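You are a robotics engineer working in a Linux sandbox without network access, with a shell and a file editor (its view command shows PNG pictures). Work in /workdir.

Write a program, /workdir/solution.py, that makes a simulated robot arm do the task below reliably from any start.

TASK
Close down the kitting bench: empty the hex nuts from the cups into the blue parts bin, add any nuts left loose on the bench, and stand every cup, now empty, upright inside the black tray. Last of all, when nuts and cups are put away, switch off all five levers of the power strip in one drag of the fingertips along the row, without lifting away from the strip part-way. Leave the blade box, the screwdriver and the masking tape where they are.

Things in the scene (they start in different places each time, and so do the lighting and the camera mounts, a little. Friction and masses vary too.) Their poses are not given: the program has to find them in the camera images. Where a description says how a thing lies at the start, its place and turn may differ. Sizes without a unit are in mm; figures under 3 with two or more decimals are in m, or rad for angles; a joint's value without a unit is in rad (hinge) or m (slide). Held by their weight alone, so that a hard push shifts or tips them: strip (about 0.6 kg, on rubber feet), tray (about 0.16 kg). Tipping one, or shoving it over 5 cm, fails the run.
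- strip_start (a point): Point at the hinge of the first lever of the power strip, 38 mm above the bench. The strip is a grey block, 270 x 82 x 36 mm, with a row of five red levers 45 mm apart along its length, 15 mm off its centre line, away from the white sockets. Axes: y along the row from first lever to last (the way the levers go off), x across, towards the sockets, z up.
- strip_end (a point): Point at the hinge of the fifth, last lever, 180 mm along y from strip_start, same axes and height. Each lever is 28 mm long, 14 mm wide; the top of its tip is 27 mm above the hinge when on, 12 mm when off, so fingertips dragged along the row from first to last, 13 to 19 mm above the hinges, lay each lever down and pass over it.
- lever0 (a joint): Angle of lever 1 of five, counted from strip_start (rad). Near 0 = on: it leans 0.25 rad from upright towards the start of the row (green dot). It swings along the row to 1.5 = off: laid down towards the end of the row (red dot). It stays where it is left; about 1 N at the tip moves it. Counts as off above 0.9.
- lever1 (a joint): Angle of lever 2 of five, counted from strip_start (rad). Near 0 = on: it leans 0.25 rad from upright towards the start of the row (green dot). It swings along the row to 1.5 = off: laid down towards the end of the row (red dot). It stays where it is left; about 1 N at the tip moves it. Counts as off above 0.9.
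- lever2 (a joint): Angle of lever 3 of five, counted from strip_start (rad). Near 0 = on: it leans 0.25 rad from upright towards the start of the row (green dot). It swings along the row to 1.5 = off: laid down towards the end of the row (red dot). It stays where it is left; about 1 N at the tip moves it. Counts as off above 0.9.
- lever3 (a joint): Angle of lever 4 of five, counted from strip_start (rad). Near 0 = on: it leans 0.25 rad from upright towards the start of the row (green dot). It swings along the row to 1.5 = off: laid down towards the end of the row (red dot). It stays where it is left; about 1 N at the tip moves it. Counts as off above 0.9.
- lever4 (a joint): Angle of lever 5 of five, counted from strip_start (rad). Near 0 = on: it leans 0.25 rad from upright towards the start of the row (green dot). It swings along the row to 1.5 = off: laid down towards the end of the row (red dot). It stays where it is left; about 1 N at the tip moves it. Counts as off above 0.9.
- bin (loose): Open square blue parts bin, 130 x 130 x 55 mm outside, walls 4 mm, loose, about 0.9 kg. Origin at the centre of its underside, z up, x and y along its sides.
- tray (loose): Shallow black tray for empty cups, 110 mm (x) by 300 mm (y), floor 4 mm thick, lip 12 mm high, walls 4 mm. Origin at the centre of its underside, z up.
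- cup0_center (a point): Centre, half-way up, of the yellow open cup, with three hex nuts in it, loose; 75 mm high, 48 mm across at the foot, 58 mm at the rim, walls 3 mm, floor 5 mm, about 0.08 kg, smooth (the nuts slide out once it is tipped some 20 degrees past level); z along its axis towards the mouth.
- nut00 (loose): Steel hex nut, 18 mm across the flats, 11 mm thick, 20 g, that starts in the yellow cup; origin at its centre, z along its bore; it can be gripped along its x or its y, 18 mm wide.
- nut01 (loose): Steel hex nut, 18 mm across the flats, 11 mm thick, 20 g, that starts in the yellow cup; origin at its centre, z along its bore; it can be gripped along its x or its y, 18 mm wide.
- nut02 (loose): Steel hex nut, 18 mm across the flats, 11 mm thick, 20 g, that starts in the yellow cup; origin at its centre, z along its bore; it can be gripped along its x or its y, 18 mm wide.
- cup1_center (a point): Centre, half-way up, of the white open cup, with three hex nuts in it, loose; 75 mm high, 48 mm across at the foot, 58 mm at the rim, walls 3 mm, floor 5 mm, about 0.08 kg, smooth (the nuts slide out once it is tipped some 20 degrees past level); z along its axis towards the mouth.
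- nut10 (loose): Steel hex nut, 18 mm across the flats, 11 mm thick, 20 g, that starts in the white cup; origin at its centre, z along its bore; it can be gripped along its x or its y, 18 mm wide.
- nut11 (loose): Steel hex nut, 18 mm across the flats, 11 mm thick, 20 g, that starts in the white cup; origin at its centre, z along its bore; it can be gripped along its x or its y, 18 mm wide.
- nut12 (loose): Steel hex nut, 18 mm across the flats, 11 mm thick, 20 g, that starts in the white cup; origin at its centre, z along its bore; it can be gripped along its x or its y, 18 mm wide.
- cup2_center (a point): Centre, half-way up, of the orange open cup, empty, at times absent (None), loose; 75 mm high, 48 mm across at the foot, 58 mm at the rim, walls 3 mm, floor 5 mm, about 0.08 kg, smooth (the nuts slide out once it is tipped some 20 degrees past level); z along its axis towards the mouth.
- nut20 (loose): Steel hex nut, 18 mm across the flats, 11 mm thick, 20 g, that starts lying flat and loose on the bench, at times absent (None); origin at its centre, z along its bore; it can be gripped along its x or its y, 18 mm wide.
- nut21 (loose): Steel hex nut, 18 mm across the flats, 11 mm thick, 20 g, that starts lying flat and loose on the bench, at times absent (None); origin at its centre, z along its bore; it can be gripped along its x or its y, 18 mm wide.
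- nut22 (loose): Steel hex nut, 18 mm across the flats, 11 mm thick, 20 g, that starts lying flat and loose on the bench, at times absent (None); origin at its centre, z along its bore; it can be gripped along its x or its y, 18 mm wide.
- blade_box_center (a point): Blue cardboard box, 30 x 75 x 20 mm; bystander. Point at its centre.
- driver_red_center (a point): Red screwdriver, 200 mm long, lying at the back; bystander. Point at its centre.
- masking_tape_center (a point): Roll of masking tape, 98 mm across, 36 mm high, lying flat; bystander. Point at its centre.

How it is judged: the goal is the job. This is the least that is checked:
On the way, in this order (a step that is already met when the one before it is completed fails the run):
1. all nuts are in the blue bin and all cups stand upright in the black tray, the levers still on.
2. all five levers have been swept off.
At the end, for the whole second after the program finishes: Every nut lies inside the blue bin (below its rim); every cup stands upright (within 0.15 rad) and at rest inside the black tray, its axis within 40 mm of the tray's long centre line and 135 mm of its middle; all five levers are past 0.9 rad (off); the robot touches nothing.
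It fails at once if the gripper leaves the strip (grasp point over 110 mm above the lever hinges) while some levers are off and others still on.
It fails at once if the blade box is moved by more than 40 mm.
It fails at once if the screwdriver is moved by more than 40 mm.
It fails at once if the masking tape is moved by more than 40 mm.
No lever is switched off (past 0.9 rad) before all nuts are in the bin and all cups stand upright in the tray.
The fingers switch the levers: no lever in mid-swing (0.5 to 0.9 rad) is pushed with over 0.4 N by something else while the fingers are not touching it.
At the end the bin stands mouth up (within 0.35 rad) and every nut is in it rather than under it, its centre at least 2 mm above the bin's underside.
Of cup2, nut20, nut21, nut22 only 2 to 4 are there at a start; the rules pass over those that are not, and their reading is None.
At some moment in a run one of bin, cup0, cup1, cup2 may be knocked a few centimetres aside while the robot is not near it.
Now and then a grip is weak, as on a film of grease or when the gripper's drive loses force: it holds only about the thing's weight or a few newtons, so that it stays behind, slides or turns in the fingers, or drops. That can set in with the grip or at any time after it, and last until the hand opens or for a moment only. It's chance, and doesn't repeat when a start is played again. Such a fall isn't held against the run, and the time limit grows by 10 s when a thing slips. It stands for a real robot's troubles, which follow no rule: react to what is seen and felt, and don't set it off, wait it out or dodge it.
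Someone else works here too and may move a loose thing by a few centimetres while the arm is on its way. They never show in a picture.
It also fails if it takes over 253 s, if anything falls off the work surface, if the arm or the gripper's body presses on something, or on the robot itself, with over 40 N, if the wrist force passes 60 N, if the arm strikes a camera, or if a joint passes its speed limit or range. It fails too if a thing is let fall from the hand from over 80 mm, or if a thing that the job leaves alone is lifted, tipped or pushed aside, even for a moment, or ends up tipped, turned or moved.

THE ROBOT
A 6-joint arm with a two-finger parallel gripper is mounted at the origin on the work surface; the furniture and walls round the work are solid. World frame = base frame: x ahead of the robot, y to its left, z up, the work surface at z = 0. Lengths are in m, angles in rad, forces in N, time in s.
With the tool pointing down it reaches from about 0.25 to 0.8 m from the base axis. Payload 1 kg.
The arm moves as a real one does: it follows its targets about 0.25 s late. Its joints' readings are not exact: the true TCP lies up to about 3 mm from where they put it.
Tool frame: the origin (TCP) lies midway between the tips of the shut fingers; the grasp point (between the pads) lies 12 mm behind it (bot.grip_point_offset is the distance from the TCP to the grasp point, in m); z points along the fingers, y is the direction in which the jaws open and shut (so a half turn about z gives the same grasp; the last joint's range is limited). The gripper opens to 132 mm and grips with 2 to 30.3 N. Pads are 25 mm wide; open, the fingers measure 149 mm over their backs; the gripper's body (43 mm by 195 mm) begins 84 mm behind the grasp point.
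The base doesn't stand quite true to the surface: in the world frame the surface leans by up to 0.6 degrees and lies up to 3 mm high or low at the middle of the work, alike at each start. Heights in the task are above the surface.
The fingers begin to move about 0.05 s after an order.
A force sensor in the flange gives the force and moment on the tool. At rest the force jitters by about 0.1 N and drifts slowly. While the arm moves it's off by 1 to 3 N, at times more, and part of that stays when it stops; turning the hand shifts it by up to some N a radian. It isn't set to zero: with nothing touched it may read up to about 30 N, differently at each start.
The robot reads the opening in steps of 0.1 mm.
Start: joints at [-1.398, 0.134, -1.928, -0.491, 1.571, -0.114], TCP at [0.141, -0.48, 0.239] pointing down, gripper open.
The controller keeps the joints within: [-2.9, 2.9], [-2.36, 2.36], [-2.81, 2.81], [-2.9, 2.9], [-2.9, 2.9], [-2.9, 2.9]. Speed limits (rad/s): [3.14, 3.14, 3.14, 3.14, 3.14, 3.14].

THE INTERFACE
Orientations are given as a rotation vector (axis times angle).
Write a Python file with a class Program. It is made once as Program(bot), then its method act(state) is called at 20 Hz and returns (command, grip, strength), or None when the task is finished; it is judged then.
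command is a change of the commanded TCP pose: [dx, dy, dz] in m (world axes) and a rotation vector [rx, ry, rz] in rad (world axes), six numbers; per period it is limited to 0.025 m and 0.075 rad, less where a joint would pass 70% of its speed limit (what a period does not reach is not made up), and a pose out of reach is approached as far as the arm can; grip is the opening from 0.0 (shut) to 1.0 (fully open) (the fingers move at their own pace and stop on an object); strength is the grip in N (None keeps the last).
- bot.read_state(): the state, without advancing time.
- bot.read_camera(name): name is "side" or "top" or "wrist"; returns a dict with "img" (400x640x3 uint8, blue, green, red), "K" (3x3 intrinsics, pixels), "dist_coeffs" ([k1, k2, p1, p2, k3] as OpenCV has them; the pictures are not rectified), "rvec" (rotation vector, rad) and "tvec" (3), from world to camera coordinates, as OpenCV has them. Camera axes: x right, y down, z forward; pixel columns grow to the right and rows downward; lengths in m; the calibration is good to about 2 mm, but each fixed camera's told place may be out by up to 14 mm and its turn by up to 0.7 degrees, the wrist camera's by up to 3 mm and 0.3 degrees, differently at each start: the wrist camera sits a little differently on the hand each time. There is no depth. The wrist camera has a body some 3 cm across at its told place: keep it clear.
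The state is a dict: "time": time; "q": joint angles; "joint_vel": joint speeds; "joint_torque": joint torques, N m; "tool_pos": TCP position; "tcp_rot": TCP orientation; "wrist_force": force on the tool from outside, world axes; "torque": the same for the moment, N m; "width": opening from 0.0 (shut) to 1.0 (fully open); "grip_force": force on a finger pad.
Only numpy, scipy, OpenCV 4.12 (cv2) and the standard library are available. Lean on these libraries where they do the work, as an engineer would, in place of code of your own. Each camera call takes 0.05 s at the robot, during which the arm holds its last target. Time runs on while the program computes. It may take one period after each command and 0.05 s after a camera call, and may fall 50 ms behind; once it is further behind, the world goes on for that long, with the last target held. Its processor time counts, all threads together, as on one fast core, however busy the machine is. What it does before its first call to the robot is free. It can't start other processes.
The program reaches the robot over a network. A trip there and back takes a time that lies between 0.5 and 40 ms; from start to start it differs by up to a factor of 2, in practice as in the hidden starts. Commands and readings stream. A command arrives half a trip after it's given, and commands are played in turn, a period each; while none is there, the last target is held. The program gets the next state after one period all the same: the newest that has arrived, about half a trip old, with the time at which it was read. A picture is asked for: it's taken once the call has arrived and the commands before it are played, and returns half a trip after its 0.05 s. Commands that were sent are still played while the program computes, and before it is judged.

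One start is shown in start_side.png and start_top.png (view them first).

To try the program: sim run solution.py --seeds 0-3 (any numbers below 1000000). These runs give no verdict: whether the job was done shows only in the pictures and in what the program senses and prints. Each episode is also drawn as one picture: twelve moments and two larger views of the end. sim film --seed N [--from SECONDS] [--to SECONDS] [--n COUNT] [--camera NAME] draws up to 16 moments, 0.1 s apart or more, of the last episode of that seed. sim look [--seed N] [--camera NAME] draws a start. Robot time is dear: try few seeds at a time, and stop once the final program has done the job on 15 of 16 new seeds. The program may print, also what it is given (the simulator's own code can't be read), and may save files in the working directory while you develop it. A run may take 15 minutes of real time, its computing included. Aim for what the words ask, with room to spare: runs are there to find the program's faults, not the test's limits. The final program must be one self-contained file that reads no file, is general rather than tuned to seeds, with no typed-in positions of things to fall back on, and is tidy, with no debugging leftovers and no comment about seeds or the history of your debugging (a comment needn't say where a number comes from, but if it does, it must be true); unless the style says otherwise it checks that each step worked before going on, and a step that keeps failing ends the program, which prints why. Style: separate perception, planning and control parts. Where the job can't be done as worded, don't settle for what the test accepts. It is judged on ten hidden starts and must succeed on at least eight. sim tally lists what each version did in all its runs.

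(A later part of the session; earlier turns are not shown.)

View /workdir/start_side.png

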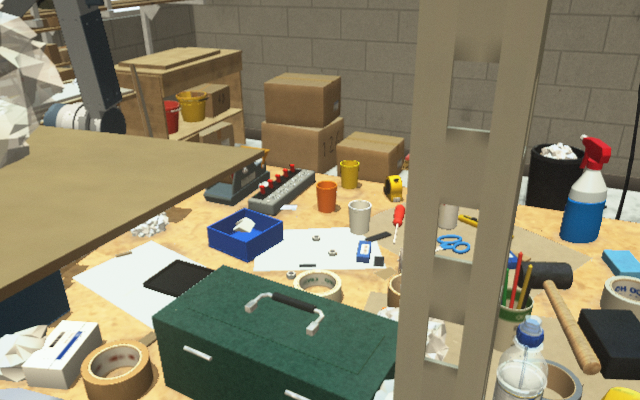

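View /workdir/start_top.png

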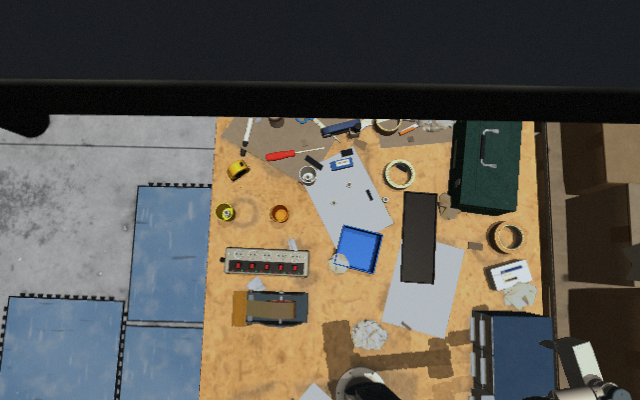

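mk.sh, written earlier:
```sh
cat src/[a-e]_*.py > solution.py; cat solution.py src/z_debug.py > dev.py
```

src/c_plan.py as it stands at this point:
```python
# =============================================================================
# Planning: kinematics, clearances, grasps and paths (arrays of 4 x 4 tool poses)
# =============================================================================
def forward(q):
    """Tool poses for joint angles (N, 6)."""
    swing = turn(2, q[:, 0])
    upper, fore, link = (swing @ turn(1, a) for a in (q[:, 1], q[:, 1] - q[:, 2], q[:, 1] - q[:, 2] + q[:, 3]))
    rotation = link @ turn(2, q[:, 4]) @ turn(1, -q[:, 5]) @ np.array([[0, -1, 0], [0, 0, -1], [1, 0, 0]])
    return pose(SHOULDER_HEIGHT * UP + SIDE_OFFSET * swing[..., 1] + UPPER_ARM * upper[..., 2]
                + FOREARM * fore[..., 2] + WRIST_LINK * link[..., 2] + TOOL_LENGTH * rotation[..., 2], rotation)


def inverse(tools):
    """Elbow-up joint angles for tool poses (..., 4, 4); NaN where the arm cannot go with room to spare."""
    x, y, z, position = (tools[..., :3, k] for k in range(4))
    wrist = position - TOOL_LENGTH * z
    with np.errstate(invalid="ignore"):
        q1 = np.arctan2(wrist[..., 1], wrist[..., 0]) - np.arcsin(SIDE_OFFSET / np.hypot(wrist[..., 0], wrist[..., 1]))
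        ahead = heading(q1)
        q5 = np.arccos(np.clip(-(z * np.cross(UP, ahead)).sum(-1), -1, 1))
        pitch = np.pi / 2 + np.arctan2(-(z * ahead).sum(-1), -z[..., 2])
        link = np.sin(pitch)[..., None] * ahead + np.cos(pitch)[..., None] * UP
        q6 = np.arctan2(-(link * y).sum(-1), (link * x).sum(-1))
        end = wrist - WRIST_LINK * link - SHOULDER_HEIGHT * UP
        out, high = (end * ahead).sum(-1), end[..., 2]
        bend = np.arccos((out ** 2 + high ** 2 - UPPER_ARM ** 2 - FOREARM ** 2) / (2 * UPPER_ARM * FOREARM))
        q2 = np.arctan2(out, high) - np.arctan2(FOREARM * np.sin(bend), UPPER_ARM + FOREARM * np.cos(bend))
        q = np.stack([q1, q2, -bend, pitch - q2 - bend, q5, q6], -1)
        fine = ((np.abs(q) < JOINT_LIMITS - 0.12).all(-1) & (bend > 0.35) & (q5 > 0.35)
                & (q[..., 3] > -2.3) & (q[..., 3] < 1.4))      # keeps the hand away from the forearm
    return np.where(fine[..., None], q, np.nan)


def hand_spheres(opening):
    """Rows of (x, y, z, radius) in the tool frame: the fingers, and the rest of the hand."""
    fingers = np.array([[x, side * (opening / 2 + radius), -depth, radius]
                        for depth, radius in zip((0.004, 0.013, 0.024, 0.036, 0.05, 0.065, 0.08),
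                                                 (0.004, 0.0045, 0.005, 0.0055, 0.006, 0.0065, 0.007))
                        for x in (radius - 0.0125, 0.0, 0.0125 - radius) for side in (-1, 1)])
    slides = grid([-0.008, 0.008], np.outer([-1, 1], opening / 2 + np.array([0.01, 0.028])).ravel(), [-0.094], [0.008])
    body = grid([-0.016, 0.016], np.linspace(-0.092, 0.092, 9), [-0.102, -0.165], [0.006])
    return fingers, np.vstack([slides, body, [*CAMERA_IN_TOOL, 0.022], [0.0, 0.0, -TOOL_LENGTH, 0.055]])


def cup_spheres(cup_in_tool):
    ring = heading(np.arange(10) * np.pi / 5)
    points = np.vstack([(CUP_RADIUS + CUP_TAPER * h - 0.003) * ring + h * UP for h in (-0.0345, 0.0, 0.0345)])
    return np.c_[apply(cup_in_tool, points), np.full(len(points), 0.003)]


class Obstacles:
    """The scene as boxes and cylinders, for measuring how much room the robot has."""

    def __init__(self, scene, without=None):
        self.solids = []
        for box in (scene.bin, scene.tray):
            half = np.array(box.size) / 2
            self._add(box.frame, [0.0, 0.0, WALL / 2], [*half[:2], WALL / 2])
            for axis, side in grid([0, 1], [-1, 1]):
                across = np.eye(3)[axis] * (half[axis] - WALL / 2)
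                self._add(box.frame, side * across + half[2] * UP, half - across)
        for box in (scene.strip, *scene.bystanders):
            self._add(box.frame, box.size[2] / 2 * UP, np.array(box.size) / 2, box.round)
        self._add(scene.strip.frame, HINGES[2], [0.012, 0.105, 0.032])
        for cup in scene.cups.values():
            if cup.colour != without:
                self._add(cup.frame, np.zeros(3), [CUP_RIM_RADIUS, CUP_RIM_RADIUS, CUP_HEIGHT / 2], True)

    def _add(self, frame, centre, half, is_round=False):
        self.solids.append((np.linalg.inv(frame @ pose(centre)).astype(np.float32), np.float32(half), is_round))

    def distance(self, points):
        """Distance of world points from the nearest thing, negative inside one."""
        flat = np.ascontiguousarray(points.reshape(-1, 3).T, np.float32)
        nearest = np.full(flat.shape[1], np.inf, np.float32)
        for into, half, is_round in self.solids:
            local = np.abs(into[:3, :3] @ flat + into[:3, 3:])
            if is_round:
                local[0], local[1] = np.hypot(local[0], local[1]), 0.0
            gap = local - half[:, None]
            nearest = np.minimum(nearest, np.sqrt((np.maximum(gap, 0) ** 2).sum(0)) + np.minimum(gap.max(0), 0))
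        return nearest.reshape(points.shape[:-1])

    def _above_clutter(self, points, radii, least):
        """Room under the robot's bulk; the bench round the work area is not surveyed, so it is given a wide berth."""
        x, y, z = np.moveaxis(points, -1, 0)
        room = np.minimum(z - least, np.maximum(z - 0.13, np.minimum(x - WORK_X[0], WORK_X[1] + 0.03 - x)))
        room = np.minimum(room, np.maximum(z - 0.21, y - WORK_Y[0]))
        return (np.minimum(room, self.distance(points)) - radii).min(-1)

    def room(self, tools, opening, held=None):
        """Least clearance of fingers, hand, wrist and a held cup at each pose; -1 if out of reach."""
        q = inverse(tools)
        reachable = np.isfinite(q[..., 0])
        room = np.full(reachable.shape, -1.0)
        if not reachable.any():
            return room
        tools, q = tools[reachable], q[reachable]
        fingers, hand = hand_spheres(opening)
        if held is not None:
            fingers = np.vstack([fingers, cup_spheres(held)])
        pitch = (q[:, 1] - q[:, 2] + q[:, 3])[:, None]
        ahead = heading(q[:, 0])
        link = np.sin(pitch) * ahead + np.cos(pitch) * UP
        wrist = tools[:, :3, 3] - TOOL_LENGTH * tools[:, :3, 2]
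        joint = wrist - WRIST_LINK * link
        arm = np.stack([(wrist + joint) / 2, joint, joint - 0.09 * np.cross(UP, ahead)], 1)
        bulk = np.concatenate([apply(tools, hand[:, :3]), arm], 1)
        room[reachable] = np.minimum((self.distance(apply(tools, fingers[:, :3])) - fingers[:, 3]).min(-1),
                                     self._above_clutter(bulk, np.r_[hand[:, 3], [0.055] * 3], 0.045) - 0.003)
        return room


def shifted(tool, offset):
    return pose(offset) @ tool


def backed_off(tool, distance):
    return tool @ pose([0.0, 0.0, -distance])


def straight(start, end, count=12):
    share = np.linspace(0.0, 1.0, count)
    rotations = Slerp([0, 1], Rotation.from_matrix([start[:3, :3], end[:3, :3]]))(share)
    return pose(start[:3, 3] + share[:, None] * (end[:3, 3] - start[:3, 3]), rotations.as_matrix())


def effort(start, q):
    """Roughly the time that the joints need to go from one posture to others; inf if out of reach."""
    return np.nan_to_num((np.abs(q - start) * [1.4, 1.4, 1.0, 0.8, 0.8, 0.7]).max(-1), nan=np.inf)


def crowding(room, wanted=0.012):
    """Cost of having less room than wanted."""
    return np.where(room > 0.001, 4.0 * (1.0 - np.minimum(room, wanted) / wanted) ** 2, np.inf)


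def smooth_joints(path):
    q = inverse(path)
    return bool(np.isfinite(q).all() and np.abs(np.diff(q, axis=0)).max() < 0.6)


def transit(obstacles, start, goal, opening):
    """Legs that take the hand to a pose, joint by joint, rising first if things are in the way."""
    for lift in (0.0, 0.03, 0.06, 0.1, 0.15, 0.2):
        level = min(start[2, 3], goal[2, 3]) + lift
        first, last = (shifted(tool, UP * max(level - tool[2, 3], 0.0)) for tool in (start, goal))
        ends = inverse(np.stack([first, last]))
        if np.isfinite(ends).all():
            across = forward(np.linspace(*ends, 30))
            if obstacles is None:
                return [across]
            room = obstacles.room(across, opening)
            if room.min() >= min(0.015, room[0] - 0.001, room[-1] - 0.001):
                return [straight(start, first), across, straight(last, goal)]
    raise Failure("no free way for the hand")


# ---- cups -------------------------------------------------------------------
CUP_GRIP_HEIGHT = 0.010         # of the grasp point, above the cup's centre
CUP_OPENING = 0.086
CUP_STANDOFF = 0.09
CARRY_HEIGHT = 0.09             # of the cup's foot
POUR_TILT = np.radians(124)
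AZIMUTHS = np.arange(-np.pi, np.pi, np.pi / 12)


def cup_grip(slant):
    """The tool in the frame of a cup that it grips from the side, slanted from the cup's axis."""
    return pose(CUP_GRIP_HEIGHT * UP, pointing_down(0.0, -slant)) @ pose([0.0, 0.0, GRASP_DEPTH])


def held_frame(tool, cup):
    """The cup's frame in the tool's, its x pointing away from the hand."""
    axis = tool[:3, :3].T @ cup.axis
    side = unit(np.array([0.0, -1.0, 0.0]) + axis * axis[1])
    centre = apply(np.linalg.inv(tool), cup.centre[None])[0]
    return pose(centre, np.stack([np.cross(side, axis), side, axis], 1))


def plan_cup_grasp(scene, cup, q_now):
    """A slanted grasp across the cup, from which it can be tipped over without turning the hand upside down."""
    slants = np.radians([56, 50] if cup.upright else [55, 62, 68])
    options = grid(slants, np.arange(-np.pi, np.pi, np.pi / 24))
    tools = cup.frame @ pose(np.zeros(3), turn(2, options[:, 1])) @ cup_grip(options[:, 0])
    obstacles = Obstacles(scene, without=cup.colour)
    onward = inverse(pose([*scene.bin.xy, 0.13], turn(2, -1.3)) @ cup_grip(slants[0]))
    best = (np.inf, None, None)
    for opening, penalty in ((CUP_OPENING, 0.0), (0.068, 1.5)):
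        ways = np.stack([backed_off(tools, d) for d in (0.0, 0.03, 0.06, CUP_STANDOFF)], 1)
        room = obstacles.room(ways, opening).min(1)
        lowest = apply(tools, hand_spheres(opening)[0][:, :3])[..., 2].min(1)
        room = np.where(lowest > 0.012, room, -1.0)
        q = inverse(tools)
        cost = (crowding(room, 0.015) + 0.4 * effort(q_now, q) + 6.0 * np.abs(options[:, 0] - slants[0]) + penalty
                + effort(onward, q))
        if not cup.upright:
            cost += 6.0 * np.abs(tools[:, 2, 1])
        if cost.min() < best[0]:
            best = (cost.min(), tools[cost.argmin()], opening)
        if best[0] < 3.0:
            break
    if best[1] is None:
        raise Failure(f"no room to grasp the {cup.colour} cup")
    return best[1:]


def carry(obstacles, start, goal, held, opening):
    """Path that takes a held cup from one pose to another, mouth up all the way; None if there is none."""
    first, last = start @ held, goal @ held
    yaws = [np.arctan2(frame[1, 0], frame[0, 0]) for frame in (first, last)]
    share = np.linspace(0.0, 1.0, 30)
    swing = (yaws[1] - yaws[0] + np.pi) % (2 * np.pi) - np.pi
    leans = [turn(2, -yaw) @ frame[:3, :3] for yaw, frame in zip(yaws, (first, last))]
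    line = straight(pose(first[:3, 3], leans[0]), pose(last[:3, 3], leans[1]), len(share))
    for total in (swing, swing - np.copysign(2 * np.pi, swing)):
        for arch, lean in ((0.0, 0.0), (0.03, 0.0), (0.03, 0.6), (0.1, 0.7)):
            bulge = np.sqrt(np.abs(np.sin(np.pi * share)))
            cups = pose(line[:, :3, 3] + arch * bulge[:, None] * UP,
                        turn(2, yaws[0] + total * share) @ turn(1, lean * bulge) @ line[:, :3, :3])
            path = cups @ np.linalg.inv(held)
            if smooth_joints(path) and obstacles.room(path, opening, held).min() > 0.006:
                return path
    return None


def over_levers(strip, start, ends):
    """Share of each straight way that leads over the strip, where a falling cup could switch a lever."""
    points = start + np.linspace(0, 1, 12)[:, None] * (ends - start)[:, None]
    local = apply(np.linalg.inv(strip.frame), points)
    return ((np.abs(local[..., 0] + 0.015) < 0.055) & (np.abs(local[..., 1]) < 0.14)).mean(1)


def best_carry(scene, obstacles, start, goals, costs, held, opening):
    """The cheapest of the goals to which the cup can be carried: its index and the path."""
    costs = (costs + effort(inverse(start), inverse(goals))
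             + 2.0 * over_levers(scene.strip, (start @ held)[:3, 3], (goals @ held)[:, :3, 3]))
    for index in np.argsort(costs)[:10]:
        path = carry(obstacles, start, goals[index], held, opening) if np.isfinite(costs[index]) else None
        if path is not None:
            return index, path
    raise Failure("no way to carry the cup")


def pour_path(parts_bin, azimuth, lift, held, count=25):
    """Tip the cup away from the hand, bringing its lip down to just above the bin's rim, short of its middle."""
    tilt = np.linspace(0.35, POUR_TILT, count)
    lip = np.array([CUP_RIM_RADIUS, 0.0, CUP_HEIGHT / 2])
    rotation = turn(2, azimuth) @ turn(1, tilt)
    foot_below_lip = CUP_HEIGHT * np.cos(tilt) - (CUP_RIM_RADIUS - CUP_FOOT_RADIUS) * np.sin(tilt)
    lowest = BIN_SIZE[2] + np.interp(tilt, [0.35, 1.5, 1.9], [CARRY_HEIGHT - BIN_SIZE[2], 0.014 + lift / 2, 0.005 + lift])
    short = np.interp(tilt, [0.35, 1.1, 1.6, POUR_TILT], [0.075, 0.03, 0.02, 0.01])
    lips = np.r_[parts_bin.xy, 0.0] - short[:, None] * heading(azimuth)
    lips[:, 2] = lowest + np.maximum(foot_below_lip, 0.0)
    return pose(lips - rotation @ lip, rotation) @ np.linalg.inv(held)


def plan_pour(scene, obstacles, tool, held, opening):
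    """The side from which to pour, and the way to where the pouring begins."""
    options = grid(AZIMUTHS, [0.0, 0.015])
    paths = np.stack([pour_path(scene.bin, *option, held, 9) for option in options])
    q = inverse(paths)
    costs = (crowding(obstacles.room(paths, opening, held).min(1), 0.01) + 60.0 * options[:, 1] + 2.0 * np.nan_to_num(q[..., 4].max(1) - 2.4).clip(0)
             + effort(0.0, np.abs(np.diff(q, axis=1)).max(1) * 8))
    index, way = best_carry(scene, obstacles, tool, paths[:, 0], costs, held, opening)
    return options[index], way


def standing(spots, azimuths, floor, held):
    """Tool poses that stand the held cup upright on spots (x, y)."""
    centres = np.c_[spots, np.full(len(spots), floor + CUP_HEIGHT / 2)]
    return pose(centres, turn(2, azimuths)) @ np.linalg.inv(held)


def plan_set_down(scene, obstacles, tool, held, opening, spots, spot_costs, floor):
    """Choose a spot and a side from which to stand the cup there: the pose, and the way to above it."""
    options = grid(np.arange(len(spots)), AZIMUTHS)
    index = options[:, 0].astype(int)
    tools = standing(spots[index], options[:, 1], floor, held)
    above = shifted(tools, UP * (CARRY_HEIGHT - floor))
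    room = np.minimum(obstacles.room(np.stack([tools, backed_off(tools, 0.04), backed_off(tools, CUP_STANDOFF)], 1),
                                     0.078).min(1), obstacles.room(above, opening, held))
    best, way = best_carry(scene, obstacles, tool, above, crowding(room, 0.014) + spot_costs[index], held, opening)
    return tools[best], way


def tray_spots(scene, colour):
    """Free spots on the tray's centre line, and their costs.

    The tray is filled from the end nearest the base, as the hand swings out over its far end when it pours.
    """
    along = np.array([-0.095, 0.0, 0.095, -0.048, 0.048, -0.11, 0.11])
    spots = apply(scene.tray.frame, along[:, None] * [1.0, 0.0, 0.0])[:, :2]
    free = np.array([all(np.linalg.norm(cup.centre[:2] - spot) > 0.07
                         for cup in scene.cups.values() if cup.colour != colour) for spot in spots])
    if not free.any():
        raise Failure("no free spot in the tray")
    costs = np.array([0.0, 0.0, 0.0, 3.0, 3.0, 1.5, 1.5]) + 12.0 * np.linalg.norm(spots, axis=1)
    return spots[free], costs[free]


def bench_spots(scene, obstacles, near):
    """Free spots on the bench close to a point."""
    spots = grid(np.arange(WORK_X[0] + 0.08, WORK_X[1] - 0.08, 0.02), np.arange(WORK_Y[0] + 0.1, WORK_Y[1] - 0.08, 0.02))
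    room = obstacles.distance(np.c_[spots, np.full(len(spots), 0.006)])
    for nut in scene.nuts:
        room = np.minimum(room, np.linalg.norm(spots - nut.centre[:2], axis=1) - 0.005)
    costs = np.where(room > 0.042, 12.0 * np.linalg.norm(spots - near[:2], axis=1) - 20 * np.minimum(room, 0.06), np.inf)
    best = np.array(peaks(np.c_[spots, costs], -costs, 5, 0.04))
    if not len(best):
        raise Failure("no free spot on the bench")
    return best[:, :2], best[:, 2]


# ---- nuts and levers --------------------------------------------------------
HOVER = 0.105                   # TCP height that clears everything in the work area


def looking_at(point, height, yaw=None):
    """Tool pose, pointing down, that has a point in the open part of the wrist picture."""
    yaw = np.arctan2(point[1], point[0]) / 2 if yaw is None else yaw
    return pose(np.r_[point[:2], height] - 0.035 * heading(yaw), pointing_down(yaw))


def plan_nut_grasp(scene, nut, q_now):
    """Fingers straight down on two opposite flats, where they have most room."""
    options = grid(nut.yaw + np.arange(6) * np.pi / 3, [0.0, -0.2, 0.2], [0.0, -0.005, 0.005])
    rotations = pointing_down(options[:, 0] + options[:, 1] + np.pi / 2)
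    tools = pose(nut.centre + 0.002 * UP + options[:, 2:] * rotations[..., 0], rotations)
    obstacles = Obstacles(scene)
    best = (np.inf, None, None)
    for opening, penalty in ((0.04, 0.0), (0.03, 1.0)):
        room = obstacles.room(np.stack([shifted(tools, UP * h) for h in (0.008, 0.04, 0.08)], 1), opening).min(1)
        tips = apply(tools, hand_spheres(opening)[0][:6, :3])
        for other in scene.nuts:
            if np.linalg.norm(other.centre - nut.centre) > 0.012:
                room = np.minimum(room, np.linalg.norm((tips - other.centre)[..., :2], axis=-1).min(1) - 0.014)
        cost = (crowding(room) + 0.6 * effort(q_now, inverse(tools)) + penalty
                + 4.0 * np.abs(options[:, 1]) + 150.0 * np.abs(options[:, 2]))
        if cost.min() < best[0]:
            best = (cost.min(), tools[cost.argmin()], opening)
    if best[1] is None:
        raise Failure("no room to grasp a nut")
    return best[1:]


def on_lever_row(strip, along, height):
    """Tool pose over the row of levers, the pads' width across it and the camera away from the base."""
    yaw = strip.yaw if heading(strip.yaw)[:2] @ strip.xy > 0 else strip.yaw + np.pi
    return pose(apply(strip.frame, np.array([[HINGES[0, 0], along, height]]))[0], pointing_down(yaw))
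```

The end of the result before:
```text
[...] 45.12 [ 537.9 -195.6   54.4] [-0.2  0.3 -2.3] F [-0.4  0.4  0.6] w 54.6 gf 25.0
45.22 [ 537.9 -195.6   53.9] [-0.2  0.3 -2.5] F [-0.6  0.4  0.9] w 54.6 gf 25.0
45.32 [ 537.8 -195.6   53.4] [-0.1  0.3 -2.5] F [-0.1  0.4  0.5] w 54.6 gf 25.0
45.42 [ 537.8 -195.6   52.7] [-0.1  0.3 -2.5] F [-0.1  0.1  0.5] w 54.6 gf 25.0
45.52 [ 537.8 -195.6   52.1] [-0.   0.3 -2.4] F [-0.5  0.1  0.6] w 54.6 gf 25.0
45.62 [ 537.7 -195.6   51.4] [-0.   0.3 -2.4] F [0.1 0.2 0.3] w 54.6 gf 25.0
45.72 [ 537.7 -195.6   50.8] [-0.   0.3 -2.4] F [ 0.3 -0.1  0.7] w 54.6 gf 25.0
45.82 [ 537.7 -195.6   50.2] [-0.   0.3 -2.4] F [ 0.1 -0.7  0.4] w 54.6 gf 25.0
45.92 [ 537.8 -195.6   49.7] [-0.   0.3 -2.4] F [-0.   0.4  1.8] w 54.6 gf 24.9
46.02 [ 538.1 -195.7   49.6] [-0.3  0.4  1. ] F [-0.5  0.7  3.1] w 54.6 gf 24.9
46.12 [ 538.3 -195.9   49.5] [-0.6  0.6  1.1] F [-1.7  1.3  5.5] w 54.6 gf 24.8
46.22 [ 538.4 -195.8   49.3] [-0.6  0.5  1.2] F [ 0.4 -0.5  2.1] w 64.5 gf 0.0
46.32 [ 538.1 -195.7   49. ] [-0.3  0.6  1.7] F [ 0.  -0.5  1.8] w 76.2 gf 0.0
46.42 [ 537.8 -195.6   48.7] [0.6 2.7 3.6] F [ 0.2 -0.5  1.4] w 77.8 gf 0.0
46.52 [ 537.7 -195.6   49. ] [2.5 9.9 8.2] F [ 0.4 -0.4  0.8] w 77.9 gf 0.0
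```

```bash
cd /workdir; python3 - <<'E'
s=open('src/c_plan.py').read()
s=s.replace("[0.075, 0.03, 0.02, 0.01])","[0.085, 0.045, 0.035, 0.026])")
open('src/c_plan.py','w').write(s)
E
cat > ev.py <<'E'
import pickle,sys,numpy as np
for f in sys.argv[1:]:
    L,P,w=pickle.load(open(f,'rb')); print(f)
    k=0
    while k<len(L):
        if L[k]['held'] is None: k+=1; continue
        j=k
        while j<len(L) and L[j]['held'] is not None: j+=1
        S=L[k:j+1]; g=np.array([s['grip_force'] for s in S[:-1]]); W=np.array([s['width']*132 for s in S]); T=np.array([s['time'] for s in S])
        weak=T[:-1][g<20]
        print('  %.1f-%.1f w0 %.1f range %.1f..%.1f gf min %.1f max %.1f'%(T[0],T[-1],W[0],W.min(),W.max(),g.min(),g.max()), 'WEAK %.2f-%.2f n=%d'%(weak[0],weak[-1],len(weak)) if len(weak) else '')
        k=j
E
sh mk.sh; sim run dev.py --seeds 10-17 > log.txt; grep -v "nut 0\.\| floor\|  w 0\|tray None" log.txt; python3 ev.py $(grep -o 'd/r.*pkl' log.txt)
```

```text
seed 10: ran (123.37 s, 4.13 s of it while the program computed)
  peaks (forces smoothed over 0.04 s; joint_speed as a share of its limit): {'wrist_N': 41.88, 'joint_speed': 0.5}; upsets: ['cup0 knocked at 29.8 s']
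  printed:
       7.1 s  seen: cups yellow, white, orange; 2 loose nuts
      14.7 s  held 0.55 [-0.3 -1.7  1.6] 0.4 w 55.8 f 24.9
      16.8 s  held 0.53 [-0.1 -1.5  1.6] 0.1 w 55.8 f 24.9
      16.8 s  az [-1.309  0.   ] bin [ 3.202 -0.559]
      20.2 s  held 0.36 [ 1.  -2.  -0.3] 3.8 w 55.8 f 25.0
      24.0 s  held 0.54 [ 0.3 -1.6  2. ] 1.7 w 55.8 f 25.0
      27.5 s  touch -2.7870015931860186
      29.0 s  yellow cup stands in the tray [-0.093 -0.001  0.041] 0.5831775965182712
      34.8 s  held 0.47 [-0.9 -1.8  4.1] 0.8 w 54.1 f 24.9
      36.5 s  held 0.51 [-0.7 -1.6  3.7] 0.7 w 54.1 f 24.9
      36.5 s  az [-1.047  0.   ] bin [-0.436 -0.141]
      39.9 s  held 0.42 [-0.4 -1.7  4.2] 0.2 w 54.1 f 24.9
      43.8 s  held 0.53 [-0.3 -2.1  3.8] 0.3 w 54.1 f 24.9
      43.8 s  tray [ 9.785 -3.744]
      45.3 s  white cup: the hand met something
      52.7 s  seen: cups yellow, white, orange; 2 loose nuts
      59.4 s  held 0.57 [-0.9 -2.   3.9] 0.4 w 54.3 f 24.8
      61.9 s  held 0.55 [-1.1 -2.1  3.4] 0.8 w 54.3 f 24.8
      61.9 s  tray [14.85  -4.627]
      65.3 s  touch -2.700137839000548
      66.9 s  orange cup stands in the tray [ 0.098 -0.001  0.041] 0.5525138357236963
      81.5 s  a loose nut is in the bin
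      83.6 s  loose nut: it is not where it was
      90.9 s  seen: cups yellow, white, orange; 1 loose nuts
      92.9 s  loose nut: it is not where it was
     100.2 s  seen: cups yellow, white, orange; 1 loose nuts
     102.2 s  loose nut: it is not where it was
     109.5 s  seen: cups yellow, white, orange; 1 loose nuts
     111.4 s  loose nut: it is not where it was
     118.7 s  seen: cups yellow, white, orange; 1 loose nuts
     120.7 s  loose nut: it is not where it was
     121.6 s  stopped: loose nut keeps failing: it is not where it was
    d/r1746.pkl
seed 11: ran (137.79 s, 6.51 s of it while the program computed)
  peaks (forces smoothed over 0.04 s; joint_speed as a share of its limit): {'wrist_N': 41.08, 'joint_speed': 0.5}; upsets: ['cup1 knocked at 29.7 s']
  printed:
       7.2 s  seen: cups yellow, white, orange; 3 loose nuts
      14.6 s  held 0.53 [-0.4  1.   2.1] 0.4 w 55.0 f 24.8
      16.6 s  held 0.48 [-0.6  1.   1.9] 0.3 w 55.0 f 24.8
      16.6 s  az [-0.785  0.   ] bin [-0.195  2.307]
      20.1 s  held 0.37 [0.  0.9 3.4] 1.5 w 54.9 f 24.8
      24.0 s  held 0.34 [-0.3  0.8  3.2] 1.5 w 54.9 f 24.8
      24.0 s  tray [-36.147   3.709]
      27.3 s  touch -2.1608095670289997
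      28.9 s  white cup stands in the tray [-0.095 -0.     0.042] 0.43708783056856126
      34.3 s  held 0.53 [-1.3  0.9  3.7] 0.4 w 55.8 f 24.8
      36.0 s  held 0.52 [-1.   1.1  3. ] 0.1 w 55.8 f 24.8
      36.0 s  az [-0.785  0.   ] bin [-0.251  0.032]
      39.4 s  held 0.43 [-0.1  0.9  4.6] 3.9 w 55.7 f 24.9
      43.4 s  held 0.47 [-0.   0.9  4.7] 3.9 w 55.7 f 24.9
      43.4 s  tray [2.161 5.73 ]
      45.2 s  touch 22.791636323027095
      46.8 s  yellow cup: it is not where it was
      54.3 s  seen: cups yellow, white, orange; 3 loose nuts
      61.6 s  held 0.39 [-0.   1.1 -0.1] 0.5 w 55.0 f 24.9
      63.6 s  held 0.42 [-0.   0.9  0.5] 1.2 w 55.0 f 25.0
      67.1 s  touch None
      68.7 s  yellow cup stands in the tray [0.094 0.006 0.041] 0.47498090505602364
      74.6 s  held 0.50 [0.2 1.5 2.8] 0.6 w 53.8 f 24.8
      74.6 s  orange cup: no free spot in the tray
      81.9 s  seen: cups yellow, white, orange; 3 loose nuts
      89.8 s  held 0.36 [-0.4  1.  -4.5] 2.5 w 55.5 f 24.7
      89.8 s  orange cup: no free spot in the tray
      97.7 s  seen: cups yellow, white, orange; 3 loose nuts
     105.2 s  held 0.34 [-0.9  0.8  0.7] 0.0 w 55.5 f 24.9
     105.2 s  orange cup: no free spot in the tray
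     112.9 s  seen: cups yellow, white, orange; 3 loose nuts
     120.3 s  held 0.37 [-1.2  0.6  0.4] 0.5 w 55.7 f 24.6
     120.3 s  orange cup: no free spot in the tray
     128.1 s  seen: cups yellow, white, orange; 3 loose nuts
     135.2 s  held 0.37 [-1.5  0.8  0.8] 0.2 w 55.5 f 24.5
     135.2 s  orange cup: no free spot in the tray
     136.1 s  stopped: orange cup keeps failing: no free spot in the tray
    d/r1745.pkl
seed 12: ran (129.75 s, 2.05 s of it while the program computed)
  peaks (forces smoothed over 0.04 s; joint_speed as a share of its limit): {'wrist_N': 11.6, 'joint_speed': 0.4}; upsets: ['cup0 knocked at 18.4 s']
  printed:
       7.0 s  seen: cups yellow, white, orange; 3 loose nuts
      14.5 s  held 0.56 [ 0.9  0.6 -2.7] 0.3 w 54.2 f 24.8
      16.1 s  held 0.54 [ 1.   0.7 -2.3] 0.0 w 54.2 f 24.8
      16.1 s  az [-1.833  0.   ] bin [ 1.407 -0.514]
      19.6 s  held 0.50 [7.2 2.  9.6] 44.0 w 53.9 f 24.8
      23.5 s  held 0.49 [ 1.5  0.5 -2.2] 1.2 w 53.9 f 24.8
      26.9 s  touch -2.4236959819597113
      28.5 s  white cup stands in the tray [-0.094  0.001  0.041] 0.5547067770987861
      36.2 s  held 0.59 [ 1.7  0.2 -1.2] 1.3 w 53.9 f 24.9
      37.5 s  held 0.58 [ 1.8  0.3 -1.5] 1.4 w 53.9 f 24.9
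      37.5 s  az [-1.833  0.   ] bin [ 0.408 -0.392]
      41.0 s  held 0.44 [ 2.1  0.2 -0.8] 0.7 w 53.8 f 24.9
      44.9 s  held 0.55 [ 1.7  0.3 -0.9] 0.8 w 53.8 f 24.9
      48.3 s  touch -2.71953659659533
      49.9 s  yellow cup stands in the tray [0.001 0.    0.041] 0.6401965672787426
      56.1 s  held 0.58 [-0.2  0.6 -0.4] 0.5 w 53.9 f 24.9
      58.0 s  held 0.52 [ 0.2  0.4 -2.1] 0.9 w 53.9 f 24.9
      58.0 s  tray [22.292  4.066]
      61.2 s  touch -1.5695661894700037
      62.8 s  orange cup stands in the tray [0.095 0.001 0.041] 0.6498183121035741
      77.5 s  a loose nut is in the bin
      90.0 s  a loose nut is in the bin
     103.0 s  a loose nut is in the bin
     108.6 s  seen: cups yellow, white, orange; 0 loose nuts
     120.5 s  tops {np.float64(0.118): np.float64(0.03904315190798925), np.float64(-0.118): np.float64(0.03759557640278121)}
     128.0 s  levers [ True  True  True  True  True]
     128.0 s  done
    d/r1749.pkl
seed 13: ran (162.87 s, 3.77 s of it while the program computed)
  peaks (forces smoothed over 0.04 s; joint_speed as a share of its limit): {'wrist_N': 12.35, 'joint_speed': 0.48}; upsets: ['bin was moved 32 mm at 11.9 s', 'bin knocked at 45.0 s']
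  printed:
       7.2 s  seen: cups yellow, white, orange; 3 loose nuts
      14.8 s  held 0.54 [ 0.   1.9 -1.2] 0.4 w 55.9 f 24.8
      16.6 s  held 0.50 [ 0.2  2.1 -1. ] 0.1 w 55.9 f 24.8
      16.6 s  az [-0.785  0.   ] bin [-18.093 -27.451]
      17.4 s  held 0.50 [ 0.2  2.  -1. ] 0.1 w 55.9 f 24.8
      17.4 s  az [-0.785  0.   ] bin [ 0.314 -0.262]
      20.9 s  held 0.36 [ 5.3  1.1 -5.8] 3.8 w 55.8 f 25.0
      25.0 s  held 0.51 [0.8 1.7 0.2] 3.5 w 55.8 f 25.0
      28.2 s  touch -1.2501470252992073
      29.7 s  yellow cup stands in the tray [-0.097 -0.001  0.041] 0.588608654067625
      36.0 s  held 0.44 [-0.1  1.5  0.4] 0.2 w 53.8 f 25.0
      37.6 s  held 0.50 [-0.1  1.5 -0.6] 0.6 w 53.8 f 25.0
      37.6 s  az [-1.047  0.   ] bin [-0.81   1.044]
      41.1 s  held 0.37 [0.6 1.4 0.5] 0.4 w 53.8 f 24.9
      45.1 s  held 0.51 [ 0.7  1.4 -0.3] 0.7 w 53.8 f 25.0
      48.5 s  touch -1.8834903802578962
      50.0 s  white cup stands in the tray [-0.001  0.001  0.041] 0.5605247071480435
      55.9 s  held 0.49 [ 0.4  1.6 -1.7] 0.1 w 55.7 f 24.8
      58.5 s  held 0.48 [ 0.2  1.9 -2. ] 0.5 w 55.7 f 24.8
      62.0 s  touch -3.063479528535508
      63.5 s  orange cup stands in the tray [0.094 0.002 0.041] 0.6047684173272164
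      73.4 s  loose nut: it dropped from the fingers
      80.6 s  seen: cups yellow, white, orange; 3 loose nuts
      94.1 s  a loose nut is in the bin
     106.4 s  a loose nut is in the bin
     114.6 s  loose nut: it dropped from the fingers
     121.6 s  seen: cups yellow, white, orange; 1 loose nuts
     136.1 s  a loose nut is in the bin
     141.8 s  seen: cups yellow, white, orange; 0 loose nuts
     153.6 s  tops {np.float64(0.118): np.float64(0.039390554212516186), np.float64(-0.118): np.float64(0.03783679057445388)}
     161.2 s  levers [ True  True  True  True  True]
     161.2 s  done
    d/r1750.pkl
seed 14: ran (135.52 s, 8.62 s of it while the program computed)
  peaks (forces smoothed over 0.04 s; joint_speed as a share of its limit): {'wrist_N': 9.76, 'joint_speed': 0.4}; upsets: ['cup2 knocked at 44.2 s']
  printed:
       7.0 s  seen: cups yellow, white, orange; 3 loose nuts
      14.0 s  held 0.53 [1.1 1.4 0.4] 2.8 w 53.5 f 22.1
      15.5 s  held 0.54 [3.3 1.2 0.8] 0.0 w 53.3 f 25.0
      15.5 s  az [-1.833  0.   ] bin [2.571 5.695]
      18.9 s  held 0.39 [3.7 1.3 1.3] 0.8 w 53.3 f 25.0
      22.9 s  held 0.60 [3.7 1.3 1.6] 1.4 w 53.3 f 25.0
      26.5 s  touch None
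      28.1 s  white cup stands in the tray [-0.097  0.     0.041] 0.4993217800962638
      34.6 s  held 0.57 [-0.8  0.9  2.3] 0.3 w 54.5 f 24.7
      36.2 s  held 0.50 [-0.6  1.2  2.2] 0.2 w 54.5 f 24.8
      36.2 s  az [-1.833  0.   ] bin [-0.798 -0.228]
      39.6 s  held 0.37 [-0.  1.  2.] 0.7 w 54.3 f 24.8
      43.5 s  held 0.55 [-0.2  1.   2.2] 0.9 w 54.3 f 24.8
      46.7 s  touch -1.3909073942069834
      48.2 s  yellow cup stands in the tray [-0.     0.001  0.041] 0.5917284682591785
      56.4 s  held 0.50 [-0.3  1.  -0. ] 0.2 w 54.2 f 24.8
      59.1 s  held 0.52 [-0.4  0.7 -0.1] 0.6 w 54.2 f 24.8
      62.7 s  touch -3.4167801648172373
      64.3 s  orange cup stands in the tray [0.096 0.003 0.041] 0.5420709818894944
      79.2 s  a loose nut is in the bin
      91.5 s  a loose nut is in the bin
      93.6 s  loose nut: it is not where it was
     101.0 s  seen: cups yellow, white, orange; 1 loose nuts
     101.0 s  white cup: no room to grasp the white cup
     108.8 s  seen: cups yellow, white, orange; 1 loose nuts
     108.8 s  white cup: no room to grasp the white cup
     116.6 s  seen: cups yellow, white, orange; 1 loose nuts
     116.6 s  white cup: no room to grasp the white cup
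     124.6 s  seen: cups yellow, white, orange; 1 loose nuts
     124.6 s  white cup: no room to grasp the white cup
     132.3 s  seen: cups yellow, white, orange; 1 loose nuts
     132.3 s  white cup: no room to grasp the white cup
     134.0 s  stopped: white cup keeps failing: no room to grasp the white cup
    d/r1797.pkl
seed 15: ran (117.05 s, 1.66 s of it while the program computed)
  peaks (forces smoothed over 0.04 s; joint_speed as a share of its limit): {'wrist_N': 20.34, 'joint_speed': 0.49}; upsets: ['cup1 knocked at 50.5 s']
  printed:
       7.2 s  seen: cups yellow, white, orange; 2 loose nuts
      14.4 s  held 0.56 [ 1.3 -2.5 -2. ] 0.8 w 53.8 f 24.9
      16.2 s  held 0.53 [ 0.9 -2.3 -0.4] 0.5 w 53.8 f 24.9
      16.2 s  az [-1.833  0.   ] bin [ 6.214 -3.03 ]
      19.7 s  held 0.39 [ 1.9 -2.4 -1.7] 0.5 w 53.7 f 24.9
      23.6 s  held 0.55 [ 1.6 -2.5 -1.3] 0.4 w 53.7 f 24.9
      27.1 s  touch -2.975758260835737
      28.6 s  yellow cup stands in the tray [-0.092 -0.     0.041] 0.6343624997126506
      35.2 s  held 0.49 [ 0.5 -2.4 -1.5] 0.9 w 55.5 f 24.8
      37.1 s  held 0.51 [ 0.4 -2.4 -1. ] 0.4 w 55.5 f 24.8
      37.1 s  az [-0.785  0.   ] bin [-1.125  1.091]
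      40.6 s  held 0.37 [ 1.3 -2.5 -0. ] 1.6 w 55.5 f 24.8
      44.6 s  held 0.50 [ 1.3 -2.6 -0.2] 2.0 w 55.5 f 24.8
      47.9 s  touch -1.4386701169745233
      49.5 s  white cup stands in the tray [ 0.004 -0.003  0.041] 0.6469804125315655
      56.1 s  held 0.57 [ 0.9 -2.7 -0.9] 0.5 w 55.7 f 24.7
      58.6 s  held 0.58 [ 0.9 -2.9 -0.5] 0.3 w 55.7 f 24.7
      62.2 s  touch None
      63.8 s  orange cup stands in the tray [ 0.1   -0.028  0.041] 0.6278072369021137
      77.8 s  a loose nut is in the bin
      90.0 s  a loose nut is in the bin
      95.6 s  seen: cups yellow, white, orange; 0 loose nuts
     107.9 s  tops {np.float64(0.118): np.float64(0.03887765545876003), np.float64(-0.118): np.float64(0.03743315195028027)}
     115.5 s  levers [ True  True  True  True  True]
     115.5 s  done
    d/r1811.pkl
seed 16: ran (135.17 s, 2.57 s of it while the program computed)
  peaks (forces smoothed over 0.04 s; joint_speed as a share of its limit): {'wrist_N': 12.25, 'joint_speed': 0.51}; upsets: ['bin was moved 20 mm at 15.8 s']
  printed:
       7.2 s  seen: cups yellow, white, orange; 3 loose nuts
      15.0 s  held 0.52 [ 0.5 -0.4 -0.4] 0.2 w 55.5 f 25.0
      17.2 s  held 0.56 [ 0.2 -0.3 -0.1] 0.9 w 55.5 f 25.0
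      17.2 s  az [1.571 0.   ] bin [21.416 -9.326]
      18.0 s  held 0.58 [ 0.5 -0.1 -0.4] 0.4 w 55.5 f 25.0
      18.0 s  az [1.571 0.   ] bin [-0.089  0.813]
      21.5 s  held 0.37 [1.5 0.3 1.5] 4.7 w 55.5 f 24.9
      27.8 s  held 0.48 [ 1.5 -0.3  0.2] 4.5 w 55.5 f 24.9
      31.1 s  touch -1.5658831998565936
      32.7 s  white cup stands in the tray [-0.096 -0.002  0.041] 0.508159204458744
      39.1 s  held 0.56 [ 0.3 -0.5 -0.1] 0.6 w 55.1 f 24.8
      40.8 s  held 0.50 [-0.2 -0.2  1. ] 0.3 w 55.1 f 24.8
      40.8 s  az [-1.047  0.   ] bin [-1.792  6.126]
      44.3 s  held 0.41 [ 0.4 -0.3  1.4] 1.1 w 55.1 f 24.8
      48.2 s  held 0.52 [ 0.4 -0.5  1.2] 1.3 w 55.1 f 24.8
      51.4 s  touch -1.4325153032913664
      52.9 s  yellow cup stands in the tray [ 0.    -0.001  0.041] 0.6220275080502913
      59.5 s  held 0.53 [-0.  -0.2  0.7] 0.1 w 55.0 f 24.7
      62.1 s  held 0.51 [-0.4 -0.1  0.3] 0.7 w 55.0 f 24.7
      65.6 s  touch -2.7461038734422836
      67.2 s  orange cup stands in the tray [0.096 0.001 0.041] 0.5690934156020234
      81.5 s  a loose nut is in the bin
      94.5 s  a loose nut is in the bin
     107.3 s  a loose nut is in the bin
     113.0 s  seen: cups yellow, white, orange; 0 loose nuts
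     126.0 s  tops {np.float64(0.118): np.float64(0.0391407113106689), np.float64(-0.118): np.float64(0.03762499996276525)}
     133.6 s  levers [ True  True  True  True  True]
     133.6 s  done
    d/r1826.pkl
seed 17: ran (116.37 s, 1.65 s of it while the program computed)
  peaks (forces smoothed over 0.04 s; joint_speed as a share of its limit): {'wrist_N': 11.09, 'joint_speed': 0.48}; upsets: ['cup1 knocked at 37.3 s']
  printed:
       7.1 s  seen: cups yellow, white, orange; 2 loose nuts
      14.6 s  held 0.55 [ 1.1 -0.3 -4.2] 0.5 w 55.7 f 24.8
      16.4 s  held 0.53 [ 1.3 -0.1 -3.5] 0.2 w 55.7 f 24.8
      16.4 s  az [-1.309  0.   ] bin [ 1.74  -1.197]
      19.9 s  held 0.39 [ 2.1 -0.  -3.6] 1.7 w 55.7 f 25.0
      23.8 s  held 0.52 [ 1.6 -0.5 -4.4] 1.0 w 55.7 f 25.0
      27.2 s  touch -2.8297811248576417
      28.8 s  white cup stands in the tray [-0.094  0.002  0.041] 0.5144944986441843
      35.1 s  held 0.56 [ 0.6 -0.2 -1.9] 0.2 w 55.9 f 24.9
      36.7 s  held 0.56 [ 0.5  0.2 -0.9] 0.4 w 55.9 f 24.9
      36.7 s  az [-1.309  0.   ] bin [-0.16  -0.125]
      40.2 s  held 0.38 [ 1.4 -0.2 -1.3] 2.4 w 55.8 f 24.9
      44.0 s  held 0.50 [ 1.2 -0.3 -1.9] 2.0 w 55.8 f 24.9
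      47.3 s  touch -1.0964432719473978
      48.8 s  yellow cup stands in the tray [ 0.001 -0.001  0.041] 0.6315376348016096
      54.7 s  held 0.54 [ 0.6 -0.4 -2.1] 0.4 w 54.2 f 24.9
      57.1 s  held 0.53 [ 6.3 -0.5 -4.6] 3.7 w 53.4 f 8.2
      57.1 s  tray [1.933 3.412]
      60.6 s  touch None
      62.2 s  orange cup stands in the tray [0.095 0.003 0.041] 0.6217742738308809
      76.3 s  a loose nut is in the bin
      89.5 s  a loose nut is in the bin
      95.1 s  seen: cups yellow, white, orange; 0 loose nuts
     107.2 s  tops {np.float64(0.118): np.float64(0.03884430969440394), np.float64(-0.118): np.float64(0.037369762804664905)}
     114.8 s  levers [ True  True  True  True  True]
     114.8 s  done
    d/r1829.pkl
seed 10 drawn, picture: /workdir/pics/film_33_10.png
seed 11 drawn, picture: /workdir/pics/film_33_11.png
seed 12 drawn, picture: /workdir/pics/film_33_12.png
seed 13 drawn, picture: /workdir/pics/film_33_13.png
seed 14 drawn, picture: /workdir/pics/film_33_14.png
seed 15 drawn, picture: /workdir/pics/film_33_15.png
seed 16 drawn, picture: /workdir/pics/film_33_16.png
seed 17 drawn, picture: /workdir/pics/film_33_17.png
8 run
d/r1746.pkl
  13.5-27.5 w0 55.8 range 55.8..55.8 gf min 24.8 max 25.0 
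  33.5-45.3 w0 54.1 range 53.5..54.1 gf min 24.1 max 48.1 
  58.2-65.3 w0 54.3 range 54.3..54.3 gf min 24.6 max 24.8 
  76.7-80.6 w0 18.2 range 18.2..18.2 gf min 25.0 max 25.0 
d/r1745.pkl
  13.4-27.3 w0 55.0 range 54.9..55.0 gf min 24.6 max 24.8 
  33.1-45.2 w0 55.8 range 48.2..55.8 gf min 23.8 max 43.6 
  60.4-67.1 w0 55.0 range 55.0..55.0 gf min 24.9 max 25.0 
  73.4-74.6 w0 53.8 range 53.8..53.8 gf min 24.8 max 24.8 
  88.5-89.8 w0 55.5 range 55.5..55.5 gf min 24.6 max 24.7 
  103.9-105.2 w0 55.5 range 55.5..55.5 gf min 24.9 max 24.9 
  119.1-120.3 w0 55.7 range 55.7..55.7 gf min 24.6 max 24.6 
  133.9-135.2 w0 55.5 range 55.5..55.5 gf min 24.5 max 24.5 
d/r1749.pkl
  13.3-26.9 w0 54.2 range 53.9..54.2 gf min 24.6 max 24.9 
  35.0-48.3 w0 53.9 range 53.8..53.9 gf min 24.8 max 24.9 
  54.9-61.2 w0 53.9 range 53.9..53.9 gf min 24.8 max 24.9 
  72.8-76.5 w0 18.2 range 18.2..18.2 gf min 25.0 max 25.3 
  85.2-89.1 w0 18.2 range 18.2..18.2 gf min 25.0 max 25.0 
  98.2-102.1 w0 23.0 range 18.1..23.0 gf min 25.0 max 25.0 
d/r1750.pkl
  13.6-28.2 w0 55.9 range 55.8..55.9 gf min 24.7 max 25.1 
  34.8-48.5 w0 53.8 range 53.8..53.8 gf min 24.8 max 25.0 
  54.7-62.0 w0 55.7 range 55.7..55.7 gf min 24.7 max 24.8 
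  72.9-73.4 w0 18.4 range 7.9..18.4 gf min 0.7 max 0.8 WEAK 72.94-73.34 n=9
  89.4-93.2 w0 22.9 range 22.9..22.9 gf min 25.0 max 25.1 
  101.8-105.5 w0 18.2 range 18.2..18.2 gf min 25.0 max 25.0 
  114.1-114.6 w0 18.4 range 7.1..18.4 gf min 1.3 max 1.5 WEAK 114.12-114.52 n=9
  131.3-135.2 w0 22.8 range 22.8..22.8 gf min 25.0 max 25.0 
d/r1797.pkl
  12.8-26.5 w0 53.5 range 53.3..53.5 gf min 22.1 max 25.0 
  33.4-46.7 w0 54.5 range 54.3..54.5 gf min 24.6 max 24.8 
  55.1-62.7 w0 54.2 range 54.2..54.2 gf min 24.7 max 24.8 
  74.5-78.3 w0 23.3 range 23.3..23.3 gf min 25.0 max 25.2 
  86.8-90.6 w0 18.2 range 18.2..18.2 gf min 25.0 max 25.0 
d/r1811.pkl
  13.2-27.1 w0 53.8 range 53.7..53.8 gf min 24.8 max 24.9 
  33.9-47.9 w0 55.5 range 55.5..55.5 gf min 24.7 max 24.9 
  54.9-62.2 w0 55.7 range 52.6..55.7 gf min 24.0 max 24.7 
  72.9-76.9 w0 22.8 range 22.8..22.8 gf min 25.0 max 25.0 
  85.3-89.1 w0 18.4 range 18.4..18.4 gf min 3.0 max 3.0 WEAK 85.29-89.07 n=75
d/r1826.pkl
  13.8-31.1 w0 55.5 range 55.5..55.5 gf min 24.8 max 25.0 
  37.9-51.4 w0 55.1 range 55.1..55.1 gf min 24.7 max 24.9 
  58.3-65.6 w0 55.0 range 55.0..55.0 gf min 24.6 max 24.7 
  76.7-80.6 w0 18.2 range 18.2..18.2 gf min 25.0 max 25.0 
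  89.6-93.6 w0 22.9 range 22.9..22.9 gf min 25.0 max 25.0 
  102.5-106.4 w0 23.0 range 23.0..23.0 gf min 25.0 max 25.5 
d/r1829.pkl
  13.4-27.2 w0 55.7 range 55.7..55.7 gf min 24.6 max 25.1 
  34.0-47.3 w0 55.9 range 55.8..55.9 gf min 24.8 max 24.9 
  53.5-60.6 w0 54.2 range 53.4..54.2 gf min 8.2 max 24.9 WEAK 55.70-60.58 n=97
  71.6-75.4 w0 22.8 range 22.8..22.8 gf min 25.0 max 25.0 
  84.6-88.5 w0 18.2 range 18.2..18.2 gf min 25.0 max 25.2
```

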